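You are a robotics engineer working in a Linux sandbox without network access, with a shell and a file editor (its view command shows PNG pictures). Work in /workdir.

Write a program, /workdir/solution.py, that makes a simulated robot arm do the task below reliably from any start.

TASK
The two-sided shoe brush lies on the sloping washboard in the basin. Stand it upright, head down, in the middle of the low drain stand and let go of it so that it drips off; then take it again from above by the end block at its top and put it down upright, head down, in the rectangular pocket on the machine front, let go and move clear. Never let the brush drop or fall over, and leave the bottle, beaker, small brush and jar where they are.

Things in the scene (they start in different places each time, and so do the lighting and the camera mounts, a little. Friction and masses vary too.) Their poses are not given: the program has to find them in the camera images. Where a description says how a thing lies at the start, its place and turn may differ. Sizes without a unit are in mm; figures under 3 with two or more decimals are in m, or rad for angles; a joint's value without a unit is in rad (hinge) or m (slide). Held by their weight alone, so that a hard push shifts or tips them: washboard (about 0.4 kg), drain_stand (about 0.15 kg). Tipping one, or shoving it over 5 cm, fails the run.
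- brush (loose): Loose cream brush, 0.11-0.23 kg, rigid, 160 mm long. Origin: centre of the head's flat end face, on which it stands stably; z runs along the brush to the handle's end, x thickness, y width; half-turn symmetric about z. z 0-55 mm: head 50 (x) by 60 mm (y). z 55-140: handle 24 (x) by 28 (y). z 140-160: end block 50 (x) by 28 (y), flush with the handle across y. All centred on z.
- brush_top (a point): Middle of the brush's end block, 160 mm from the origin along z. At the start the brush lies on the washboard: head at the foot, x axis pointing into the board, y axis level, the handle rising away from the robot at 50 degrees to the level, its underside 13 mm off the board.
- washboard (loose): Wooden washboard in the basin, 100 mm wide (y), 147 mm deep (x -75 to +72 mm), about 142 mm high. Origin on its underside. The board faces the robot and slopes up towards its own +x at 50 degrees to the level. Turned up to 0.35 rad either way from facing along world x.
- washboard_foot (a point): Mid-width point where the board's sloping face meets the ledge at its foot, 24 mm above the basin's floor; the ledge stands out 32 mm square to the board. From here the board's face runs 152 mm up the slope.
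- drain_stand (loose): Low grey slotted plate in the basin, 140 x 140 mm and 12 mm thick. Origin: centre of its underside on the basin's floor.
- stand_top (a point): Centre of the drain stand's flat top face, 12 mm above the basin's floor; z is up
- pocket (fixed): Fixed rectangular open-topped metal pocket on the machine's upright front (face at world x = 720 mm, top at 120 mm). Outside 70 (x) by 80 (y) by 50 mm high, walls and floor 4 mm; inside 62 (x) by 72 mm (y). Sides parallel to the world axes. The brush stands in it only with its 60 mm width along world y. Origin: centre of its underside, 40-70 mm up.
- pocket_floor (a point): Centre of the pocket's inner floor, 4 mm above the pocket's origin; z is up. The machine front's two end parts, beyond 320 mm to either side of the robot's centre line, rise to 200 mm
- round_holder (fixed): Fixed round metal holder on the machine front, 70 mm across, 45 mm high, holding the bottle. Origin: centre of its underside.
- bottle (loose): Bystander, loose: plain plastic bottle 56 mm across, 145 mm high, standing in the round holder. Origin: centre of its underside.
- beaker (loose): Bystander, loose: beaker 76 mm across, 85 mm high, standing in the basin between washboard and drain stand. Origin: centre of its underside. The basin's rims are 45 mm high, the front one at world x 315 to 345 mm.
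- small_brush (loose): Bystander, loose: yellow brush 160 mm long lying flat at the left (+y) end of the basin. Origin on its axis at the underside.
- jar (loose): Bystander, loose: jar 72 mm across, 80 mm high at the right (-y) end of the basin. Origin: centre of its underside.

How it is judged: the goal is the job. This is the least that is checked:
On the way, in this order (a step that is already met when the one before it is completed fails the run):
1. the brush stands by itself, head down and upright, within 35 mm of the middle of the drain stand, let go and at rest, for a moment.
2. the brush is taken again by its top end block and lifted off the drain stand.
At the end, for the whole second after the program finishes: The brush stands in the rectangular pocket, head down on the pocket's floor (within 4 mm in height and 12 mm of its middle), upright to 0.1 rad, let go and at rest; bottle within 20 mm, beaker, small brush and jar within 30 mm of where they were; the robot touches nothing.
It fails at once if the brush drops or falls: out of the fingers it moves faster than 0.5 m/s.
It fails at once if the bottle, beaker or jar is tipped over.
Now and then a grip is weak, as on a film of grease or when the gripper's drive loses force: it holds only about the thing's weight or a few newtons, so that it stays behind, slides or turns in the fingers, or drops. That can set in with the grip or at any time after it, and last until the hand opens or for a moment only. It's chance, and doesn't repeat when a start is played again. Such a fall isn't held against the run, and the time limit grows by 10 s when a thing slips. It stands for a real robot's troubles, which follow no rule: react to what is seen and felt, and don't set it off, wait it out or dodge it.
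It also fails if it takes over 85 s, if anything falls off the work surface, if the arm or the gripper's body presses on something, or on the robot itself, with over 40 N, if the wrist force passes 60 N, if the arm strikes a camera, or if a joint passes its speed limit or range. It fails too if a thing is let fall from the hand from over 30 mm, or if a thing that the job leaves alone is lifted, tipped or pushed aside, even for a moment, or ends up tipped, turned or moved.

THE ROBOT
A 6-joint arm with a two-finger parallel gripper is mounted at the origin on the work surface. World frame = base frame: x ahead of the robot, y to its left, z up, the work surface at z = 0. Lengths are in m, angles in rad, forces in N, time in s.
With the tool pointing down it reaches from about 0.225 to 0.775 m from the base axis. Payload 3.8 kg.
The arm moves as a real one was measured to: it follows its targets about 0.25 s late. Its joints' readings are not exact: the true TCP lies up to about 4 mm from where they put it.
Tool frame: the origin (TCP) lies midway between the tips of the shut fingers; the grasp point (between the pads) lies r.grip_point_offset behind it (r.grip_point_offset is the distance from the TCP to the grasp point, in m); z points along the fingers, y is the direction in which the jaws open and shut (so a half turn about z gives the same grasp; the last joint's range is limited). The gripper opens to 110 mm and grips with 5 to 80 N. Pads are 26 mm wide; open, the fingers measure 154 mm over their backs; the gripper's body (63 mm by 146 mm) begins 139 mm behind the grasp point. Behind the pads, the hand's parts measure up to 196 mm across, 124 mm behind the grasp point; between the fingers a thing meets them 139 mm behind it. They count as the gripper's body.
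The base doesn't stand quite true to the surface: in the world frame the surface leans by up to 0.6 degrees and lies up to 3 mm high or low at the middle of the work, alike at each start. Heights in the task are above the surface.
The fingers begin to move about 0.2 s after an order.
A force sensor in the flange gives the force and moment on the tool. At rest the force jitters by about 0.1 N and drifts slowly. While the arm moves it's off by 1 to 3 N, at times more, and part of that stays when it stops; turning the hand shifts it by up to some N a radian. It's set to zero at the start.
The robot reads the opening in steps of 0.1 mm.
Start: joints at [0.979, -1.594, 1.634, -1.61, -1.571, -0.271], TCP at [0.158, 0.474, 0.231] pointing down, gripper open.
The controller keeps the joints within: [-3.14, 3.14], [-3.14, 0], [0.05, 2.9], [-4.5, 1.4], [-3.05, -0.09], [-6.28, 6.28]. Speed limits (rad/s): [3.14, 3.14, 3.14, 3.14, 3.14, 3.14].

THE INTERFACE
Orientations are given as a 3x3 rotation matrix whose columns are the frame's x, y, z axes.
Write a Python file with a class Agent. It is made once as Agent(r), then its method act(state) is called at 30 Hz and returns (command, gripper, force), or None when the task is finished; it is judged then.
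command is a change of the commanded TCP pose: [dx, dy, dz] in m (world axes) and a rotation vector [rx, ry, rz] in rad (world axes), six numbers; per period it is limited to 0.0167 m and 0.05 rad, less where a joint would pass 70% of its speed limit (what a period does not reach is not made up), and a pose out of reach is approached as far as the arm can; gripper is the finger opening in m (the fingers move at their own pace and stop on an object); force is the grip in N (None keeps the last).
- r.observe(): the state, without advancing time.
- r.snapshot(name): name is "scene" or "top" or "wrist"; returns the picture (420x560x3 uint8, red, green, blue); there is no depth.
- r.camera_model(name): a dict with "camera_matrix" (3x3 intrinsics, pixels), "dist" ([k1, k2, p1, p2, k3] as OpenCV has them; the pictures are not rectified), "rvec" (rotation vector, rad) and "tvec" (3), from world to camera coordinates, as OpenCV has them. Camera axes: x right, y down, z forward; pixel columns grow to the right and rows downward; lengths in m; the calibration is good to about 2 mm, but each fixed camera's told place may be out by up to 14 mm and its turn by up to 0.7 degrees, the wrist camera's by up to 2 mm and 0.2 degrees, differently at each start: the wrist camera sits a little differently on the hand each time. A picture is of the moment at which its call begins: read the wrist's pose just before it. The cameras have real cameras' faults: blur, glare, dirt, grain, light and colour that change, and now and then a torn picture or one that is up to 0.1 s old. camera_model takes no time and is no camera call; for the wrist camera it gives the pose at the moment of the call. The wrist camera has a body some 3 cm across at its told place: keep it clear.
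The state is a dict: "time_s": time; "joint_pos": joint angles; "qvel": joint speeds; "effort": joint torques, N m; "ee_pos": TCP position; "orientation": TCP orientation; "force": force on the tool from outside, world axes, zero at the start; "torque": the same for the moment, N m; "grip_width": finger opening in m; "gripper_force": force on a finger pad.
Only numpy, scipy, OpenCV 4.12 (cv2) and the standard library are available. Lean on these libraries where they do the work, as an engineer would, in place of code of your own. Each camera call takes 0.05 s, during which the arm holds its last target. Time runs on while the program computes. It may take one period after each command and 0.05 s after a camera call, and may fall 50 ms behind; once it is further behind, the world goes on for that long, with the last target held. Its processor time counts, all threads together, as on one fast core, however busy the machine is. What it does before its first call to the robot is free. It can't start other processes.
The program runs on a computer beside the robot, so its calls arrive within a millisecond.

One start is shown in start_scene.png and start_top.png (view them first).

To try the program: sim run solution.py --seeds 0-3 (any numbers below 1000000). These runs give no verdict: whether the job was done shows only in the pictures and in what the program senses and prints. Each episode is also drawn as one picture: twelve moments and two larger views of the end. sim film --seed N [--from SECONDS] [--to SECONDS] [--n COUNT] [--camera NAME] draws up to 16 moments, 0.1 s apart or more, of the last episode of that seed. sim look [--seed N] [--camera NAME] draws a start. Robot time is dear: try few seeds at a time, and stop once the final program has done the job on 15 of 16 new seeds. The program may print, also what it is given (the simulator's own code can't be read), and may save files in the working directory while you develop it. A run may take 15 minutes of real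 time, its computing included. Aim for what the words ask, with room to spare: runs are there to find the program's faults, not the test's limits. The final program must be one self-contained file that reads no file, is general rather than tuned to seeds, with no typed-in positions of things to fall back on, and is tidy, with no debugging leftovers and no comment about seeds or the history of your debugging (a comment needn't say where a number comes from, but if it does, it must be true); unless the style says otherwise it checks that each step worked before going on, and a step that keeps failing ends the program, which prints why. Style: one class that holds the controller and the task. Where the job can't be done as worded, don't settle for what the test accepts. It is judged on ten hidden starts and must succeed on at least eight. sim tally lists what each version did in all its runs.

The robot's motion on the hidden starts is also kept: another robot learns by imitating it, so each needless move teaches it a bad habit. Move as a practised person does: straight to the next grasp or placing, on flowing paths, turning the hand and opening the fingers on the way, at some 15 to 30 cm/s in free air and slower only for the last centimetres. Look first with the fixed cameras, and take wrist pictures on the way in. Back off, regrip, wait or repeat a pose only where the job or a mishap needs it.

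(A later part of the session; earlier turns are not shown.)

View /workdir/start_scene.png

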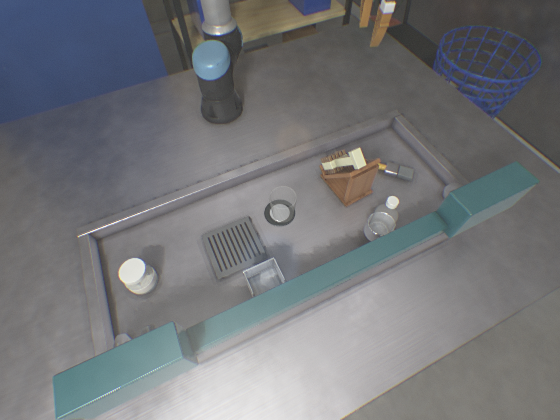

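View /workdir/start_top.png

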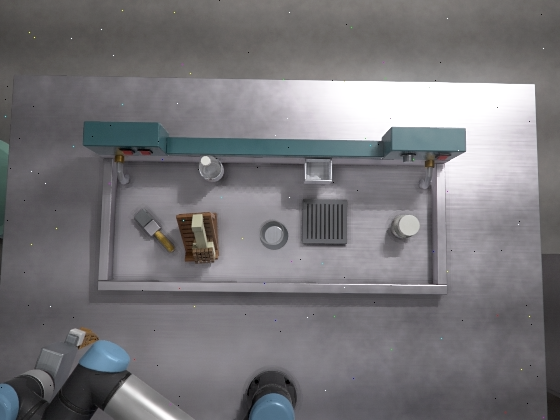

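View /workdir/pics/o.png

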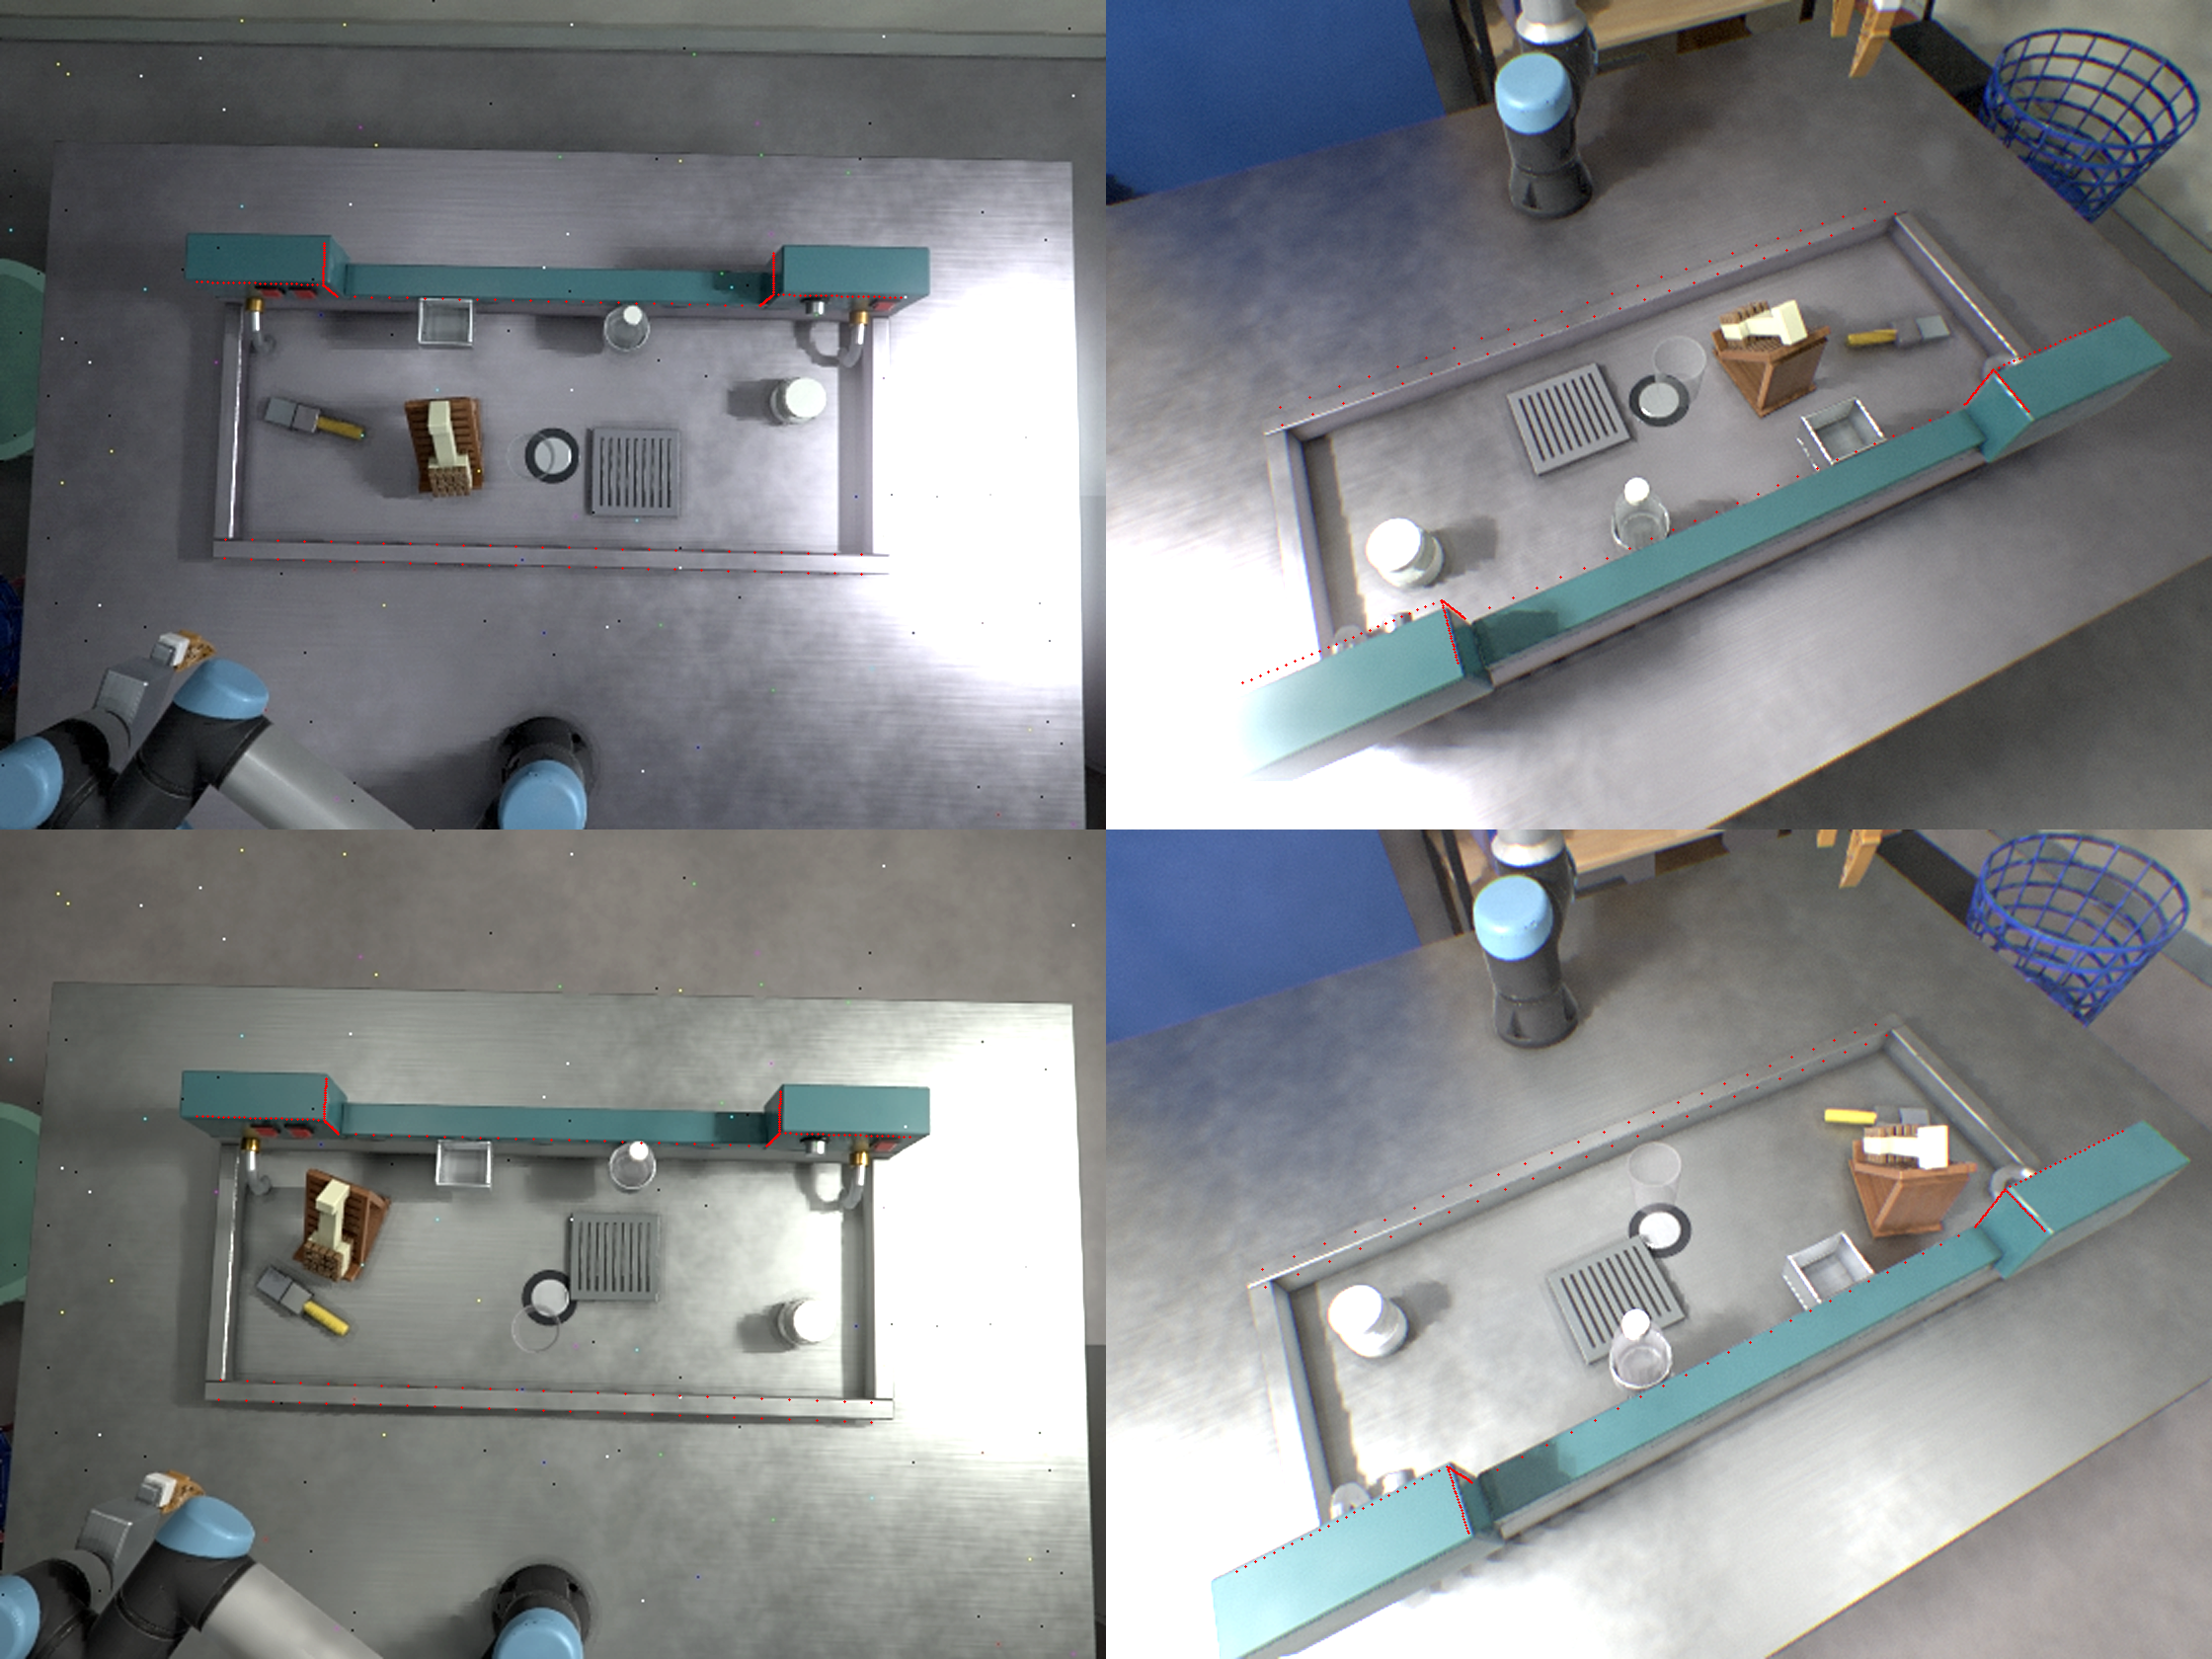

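```bash
cd /workdir; cat > co.py <<'E'
import pickle,cv2,numpy as np,time
from types import SimpleNamespace as NS
def mk(m,img):
    R=cv2.Rodrigues(np.array(m['rvec'],float))[0];t=np.array(m['tvec'],float)
    return NS(img=img,R=R,t=t,K=m['camera_matrix'],dist=m['dist'],eye=-R.T@t)
def project(v,P):
    c=P@v.R.T+v.t; p=c[...,:2]/np.maximum(c[...,2:],.02)
    r2=np.minimum((p*p).sum(-1,keepdims=True),2);k1,k2,_,_,k3=v.dist
    return p*(1+r2*(k1+r2*(k2+r2*k3)))*np.diag(v.K)[:2]+v.K[:2,2]
def sample(img,px):
    px=px.astype(np.float32); return cv2.remap(img,px,None,cv2.INTER_LINEAR,borderMode=cv2.BORDER_REPLICATE)
X=np.arange(.33,.76,.002);Y=np.arange(-.52,.52,.002)
def plan(v,z):
    P=np.stack(np.broadcast_arrays(X[:,None],Y[None],z),-1)
    return sample(v.img,project(v,P))
rows=[]
for k in range(12):
    d=pickle.load(open(f'd/p{k}.pk','rb'))
    V=[mk(d[n][0],np.median(d[n][1],0).astype(np.float32)) for n in('top','scene')]
    o=[]
    for v in V:
        p=plan(v,.012); g=np.median(p[::4,::4].reshape(-1,3),0); p=p/g
        o.append(np.clip(p*110,0,255).astype(np.uint8)[::-1,::-1,::-1])
        q=cv2.GaussianBlur(p,(0,0),1.2)+.08; s=q.sum(2)
        a=(q[...,0]-q[...,1])/s; b=(q[...,1]-q[...,2])/s
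        o.append(np.clip(np.dstack([0*a,b*2500,a*2000]),0,255).astype(np.uint8)[::-1,::-1])
    rows.append(np.hstack(o))
cv2.imwrite('pics/o.png',np.vstack(rows[:8]))
E
python3 co.py
```

View /workdir/pics/o.png

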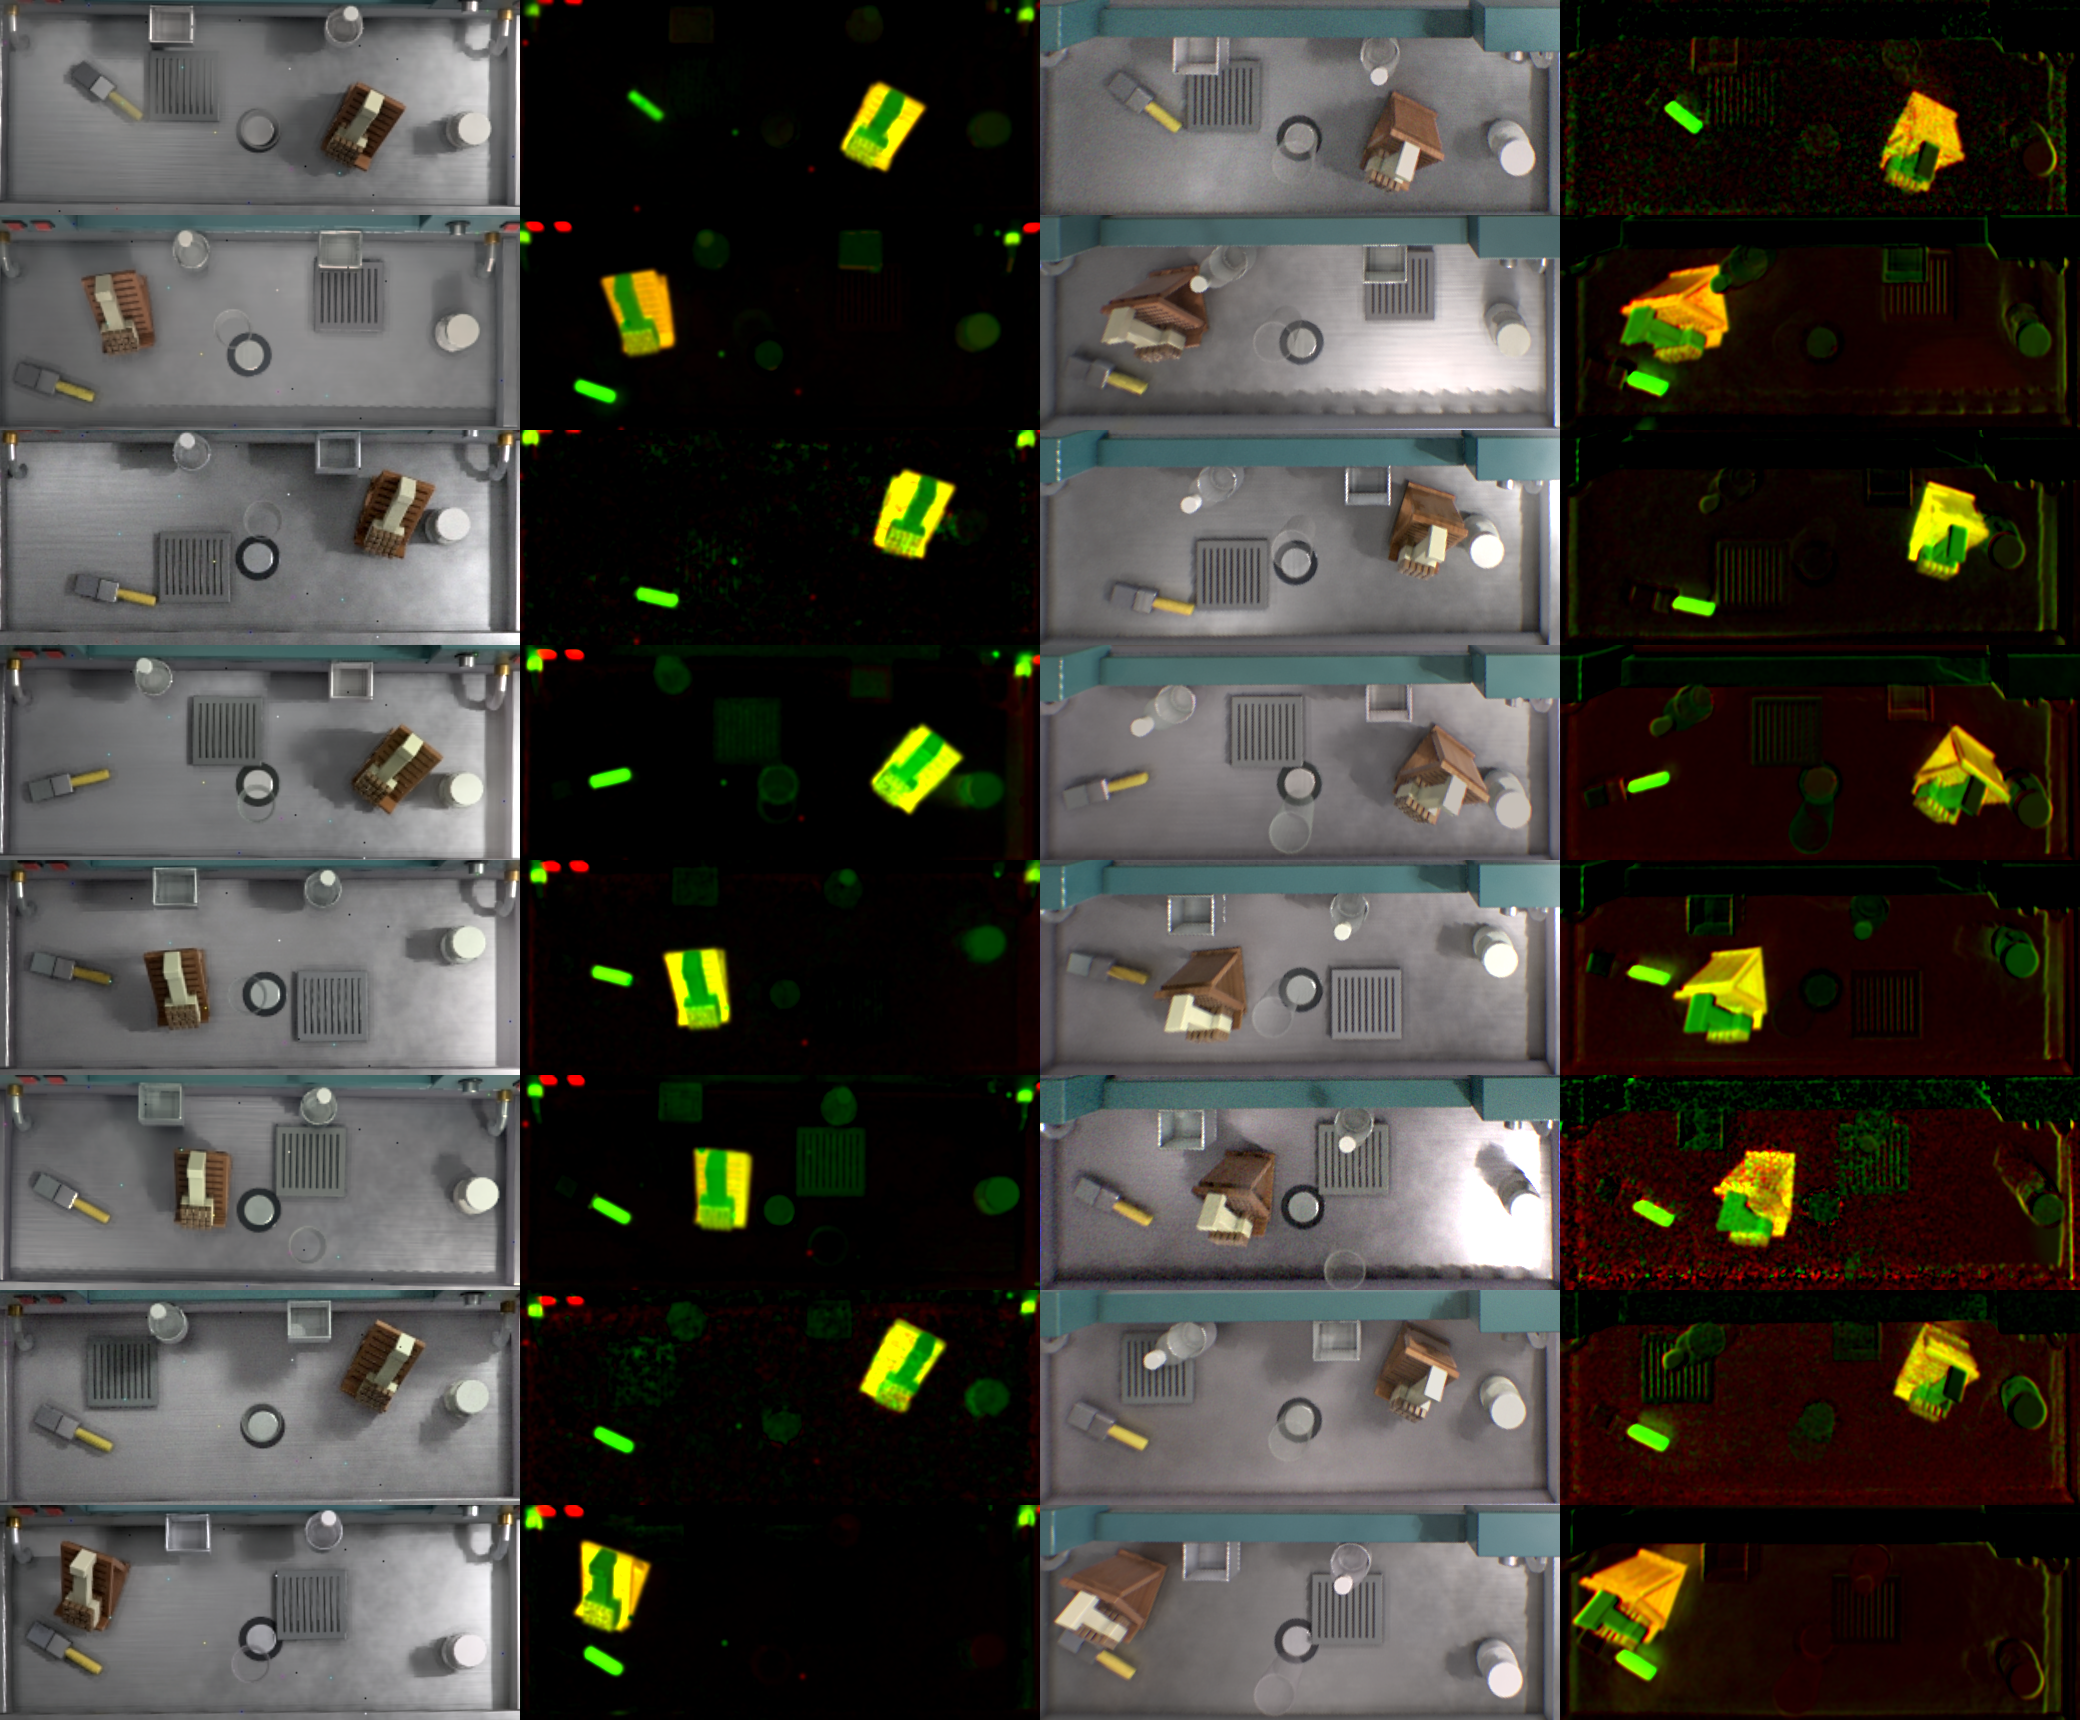

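```bash
cd /workdir; cat > co.py <<'E'
import pickle,cv2,numpy as np,time
from types import SimpleNamespace as NS
from scipy.spatial.transform import Rotation as Rot
def mk(m,img):
    R=cv2.Rodrigues(np.array(m['rvec'],float))[0];t=np.array(m['tvec'],float)
    return NS(img=img,R=R,t=t,K=m['camera_matrix'],dist=m['dist'],eye=-R.T@t)
def project(v,P):
    c=P@v.R.T+v.t; p=c[...,:2]/np.maximum(c[...,2:],.02)
    r2=np.minimum((p*p).sum(-1,keepdims=True),2);k1,k2,_,_,k3=v.dist
    return p*(1+r2*(k1+r2*(k2+r2*k3)))*np.diag(v.K)[:2]+v.K[:2,2]
def sample(img,px):
    px=px.astype(np.float32); return cv2.remap(img,px,None,cv2.INTER_LINEAR,borderMode=cv2.BORDER_REPLICATE)
X=np.arange(.33,.76,.002);Y=np.arange(-.48,.48,.002)
def plan(v,img,z):
    P=np.stack(np.broadcast_arrays(X[:,None],Y[None],z),-1)
    return sample(img,project(v,P))
def grid(*a): return np.stack(np.meshgrid(*a,indexing='ij'),-1).reshape(-1,len(a))
SL=np.radians(50)
def peak(s):
    i,j=np.unravel_index(s.argmax(),s.shape);return np.array([X[i],Y[j]])
def coarse(V):
    for v in V:
        v.img=v.img/np.median(plan(v,v.img,0)[::4,::4].reshape(-1,3),0).astype(np.float32)
        q=cv2.GaussianBlur(v.img,(0,0),.8)+.08
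        v.wood=np.clip((q[...,0]-q[...,1])/q.sum(2)/.04-.5,0,1)
        v.log=np.log(v.img.mean(2)+.15)
    top=V[0]
    c=peak(cv2.blur(plan(top,top.wood,.08),(55,70)))
    on=grid([-.02],[-.008,0,.008],np.linspace(.07,.155,8)); on[:,0]=np.where(on[:,2]>.135,-.025,-.012)
    on=np.vstack([on,grid([-.015,0,.015],[-.008,0,.008],[.16])])
    wood=np.vstack([grid([.025],[-.04,-.028,.028,.04],np.linspace(.07,.145,6)),grid([-.025],[-.02,0,.02],[.01,.025,.04])])
    out=np.vstack([grid([.025],[-.062,.062],np.linspace(.03,.145,6)),grid([-.025],[-.02,0,.02],[-.02]),grid([.025],[-.04,.04],[.185])])
    P=np.vstack([on,wood,out]);w=np.r_[-np.ones(len(on)),np.ones(len(wood)),-np.ones(len(out))]
    best=None
    for yaw in np.arange(-.45,.46,.05):
        R=Rot.from_euler('ZY',[yaw,np.pi/2-SL]).as_matrix()
        o=grid(np.arange(-.024,.025,.004),np.arange(-.024,.025,.004),[0])+[*(c-.06*np.array([np.cos(yaw),np.sin(yaw)])),.04]
        s=sample(top.wood,project(top,o[:,None]+P@R.T))@w/len(wood)
        if best is None or s.max()>best[0]: best=(s.max(),o[s.argmax()],yaw,R)
    # stand
    tot=0;each=[]
    for v in V:
        g=cv2.GaussianBlur(plan(v,v.log,.012),(0,0),1,sigmaY=2.5)
        e=np.minimum(abs(cv2.Sobel(g,-1,2,0)),.12)-np.minimum(abs(cv2.Sobel(g,-1,0,2)),.12)*2
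        e*=1-cv2.dilate(plan(v,v.wood,.012),np.ones((9,9)))
        e=cv2.blur(e,(58,56));each.append((peak(e),e.max()));tot=tot+e
    st=peak(tot)
    # pocket
    return best,st,each
if __name__=='__main__':
  rows=[];np.set_printoptions(precision=3,suppress=True)
  for k in range(12):
    d=pickle.load(open(f'd/p{k}.pk','rb'))
    V=[mk(d[n][0],np.median(d[n][1],0).astype(np.float32)) for n in('top','scene')]
    t=time.time();b,st,each=coarse(V)
    # pocket
    tot=0;pe=[]
    for v in V:
        g=cv2.GaussianBlur(plan(v,v.log,.105),(0,0),.8)
        gx,gy=cv2.Sobel(g,-1,0,1),cv2.Sobel(g,-1,1,0)
        ax=np.clip(abs(gx)-abs(gy),0,.4);ay=np.clip(abs(gy)-abs(gx),0,.4)
        ax=cv2.blur(cv2.dilate(ax,np.ones((3,1))),(34,1));ay=cv2.blur(cv2.dilate(ay,np.ones((1,3))),(1,26))
        s=np.cbrt(np.maximum(np.roll(ax,17,0)*np.roll(ay,19,1)*np.roll(ay,-19,1),0))
        s[abs(X-.685)>.03]=0;s[:,abs(Y)>.3]=0
        p=peak(s);s2=s.copy();s2[:,abs(Y-p[1])<.03]=0
        pe.append((p,round(float(s.max()),2),round(float(s2.max()),2)))
    print(k,round(time.time()-t,2),round(b[0],2),b[1],round(b[2],2),st,[(a,round(float(b),3)) for a,b in each],pe)
    im=cv2.resize(np.clip(V[0].img*110,0,255).astype(np.uint8)[:,:,::-1],None,fx=2,fy=2)
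    def dots(P,c):
        for p in project(V[0],np.array(P)): cv2.circle(im,tuple(int(x) for x in p*2+1),1,c,-1)
    dots(grid([-.025,.025],[-.014,.014],[.14,.16])@b[3].T+b[1],(0,0,255));dots(grid([-.025],[-.03,.03],[0,.055])@b[3].T+b[1],(0,255,0))
    dots(grid([-.07,.07],[-.07,.07],[.012])+[*st,0],(0,0,255));dots(grid([-.035,.035],[-.04,.04],[.105])+[*pe[0][0],0],(255,0,0))
    rows.append(im[250:580,240:860])
  cv2.imwrite('pics/o.png',np.vstack([np.hstack(rows[i:i+3]) for i in range(0,12,3)]))
E
python3 co.py
```

View /workdir/pics/o.png

```text
0 0.12 1.0 [ 0.458 -0.168  0.04 ] -0.45 [0.578 0.15 ] [(array([0.586, 0.16 ]), 0.085), (array([0.558, 0.148]), 0.077)] [(array([0.69 , 0.158]), 0.4, 0.28), (array([0.678, 0.162]), 0.4, 0.21)]
1 0.11 0.82 [0.501 0.26  0.04 ] 0.2 [ 0.598 -0.182] [(array([ 0.596, -0.182]), 0.09), (array([ 0.616, -0.22 ]), 0.056)] [(array([ 0.67 , -0.148]), 0.37, 0.14), (array([ 0.692, -0.178]), 0.4, 0.19)]
2 0.13 0.98 [ 0.536 -0.233  0.04 ] -0.35 [0.472 0.14 ] [(array([0.486, 0.148]), 0.092), (array([0.468, 0.132]), 0.094)] [(array([ 0.694, -0.146]), 0.4, 0.23), (array([ 0.678, -0.146]), 0.4, 0.22)]
3 0.14 0.84 [ 0.454 -0.234  0.04 ] -0.45 [0.588 0.084] [(array([0.588, 0.086]), 0.099), (array([0.586, 0.084]), 0.1)] [(array([ 0.672, -0.17 ]), 0.39, 0.23), (array([ 0.674, -0.178]), 0.4, 0.17)]
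4 0.12 1.0 [0.448 0.156 0.04 ] -0.0 [ 0.47  -0.114] [(array([ 0.468, -0.114]), 0.093), (array([ 0.47 , -0.116]), 0.087)] [(array([0.682, 0.158]), 0.4, 0.23), (array([0.696, 0.172]), 0.35, 0.17)]
5 0.13 0.96 [0.471 0.125 0.04 ] -0.15 [ 0.588 -0.092] [(array([ 0.588, -0.092]), 0.099), (array([ 0.586, -0.094]), 0.047)] [(array([0.682, 0.184]), 0.4, 0.23), (array([0.682, 0.186]), 0.36, 0.25)]
6 0.14 0.81 [ 0.542 -0.216  0.04 ] -0.45 [0.598 0.284] [(array([0.598, 0.284]), 0.092), (array([0.602, 0.308]), 0.04)] [(array([ 0.674, -0.096]), 0.4, 0.3), (array([ 0.684, -0.086]), 0.4, 0.26)]
7 0.11 0.76 [0.526 0.341 0.04 ] -0.25 [ 0.556 -0.092] [(array([ 0.56 , -0.094]), 0.095), (array([ 0.548, -0.084]), 0.086)] [(array([0.686, 0.136]), 0.4, 0.25), (array([0.676, 0.14 ]), 0.4, 0.22)]
8 0.14 1.0 [ 0.52  -0.026  0.04 ] 0.1 [0.534 0.184] [(array([0.524, 0.178]), 0.092), (array([0.538, 0.164]), 0.089)] [(array([0.688, 0.166]), 0.4, 0.27), (array([0.7  , 0.164]), 0.4, 0.28)]
9 0.14 0.97 [ 0.485 -0.224  0.04 ] -0.2 [0.508 0.184] [(array([0.506, 0.186]), 0.097), (array([0.508, 0.166]), 0.063)] [(array([ 0.68, -0.18]), 0.4, 0.27), (array([ 0.68 , -0.172]), 0.4, 0.21)]
10 0.11 0.49 [ 0.412 -0.207  0.04 ] 0.05 [0.554 0.22 ] [(array([0.552, 0.21 ]), 0.098), (array([0.56, 0.22]), 0.081)] [(array([ 0.672, -0.094]), 0.39, 0.19), (array([ 0.688, -0.1  ]), 0.37, 0.18)]
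11 0.11 0.82 [0.434 0.292 0.04 ] 0.45 [ 0.634 -0.27 ] [(array([ 0.636, -0.274]), 0.097), (array([ 0.618, -0.27 ]), 0.045)] [(array([ 0.702, -0.152]), 0.39, 0.24), (array([ 0.688, -0.158]), 0.36, 0.2)]
```

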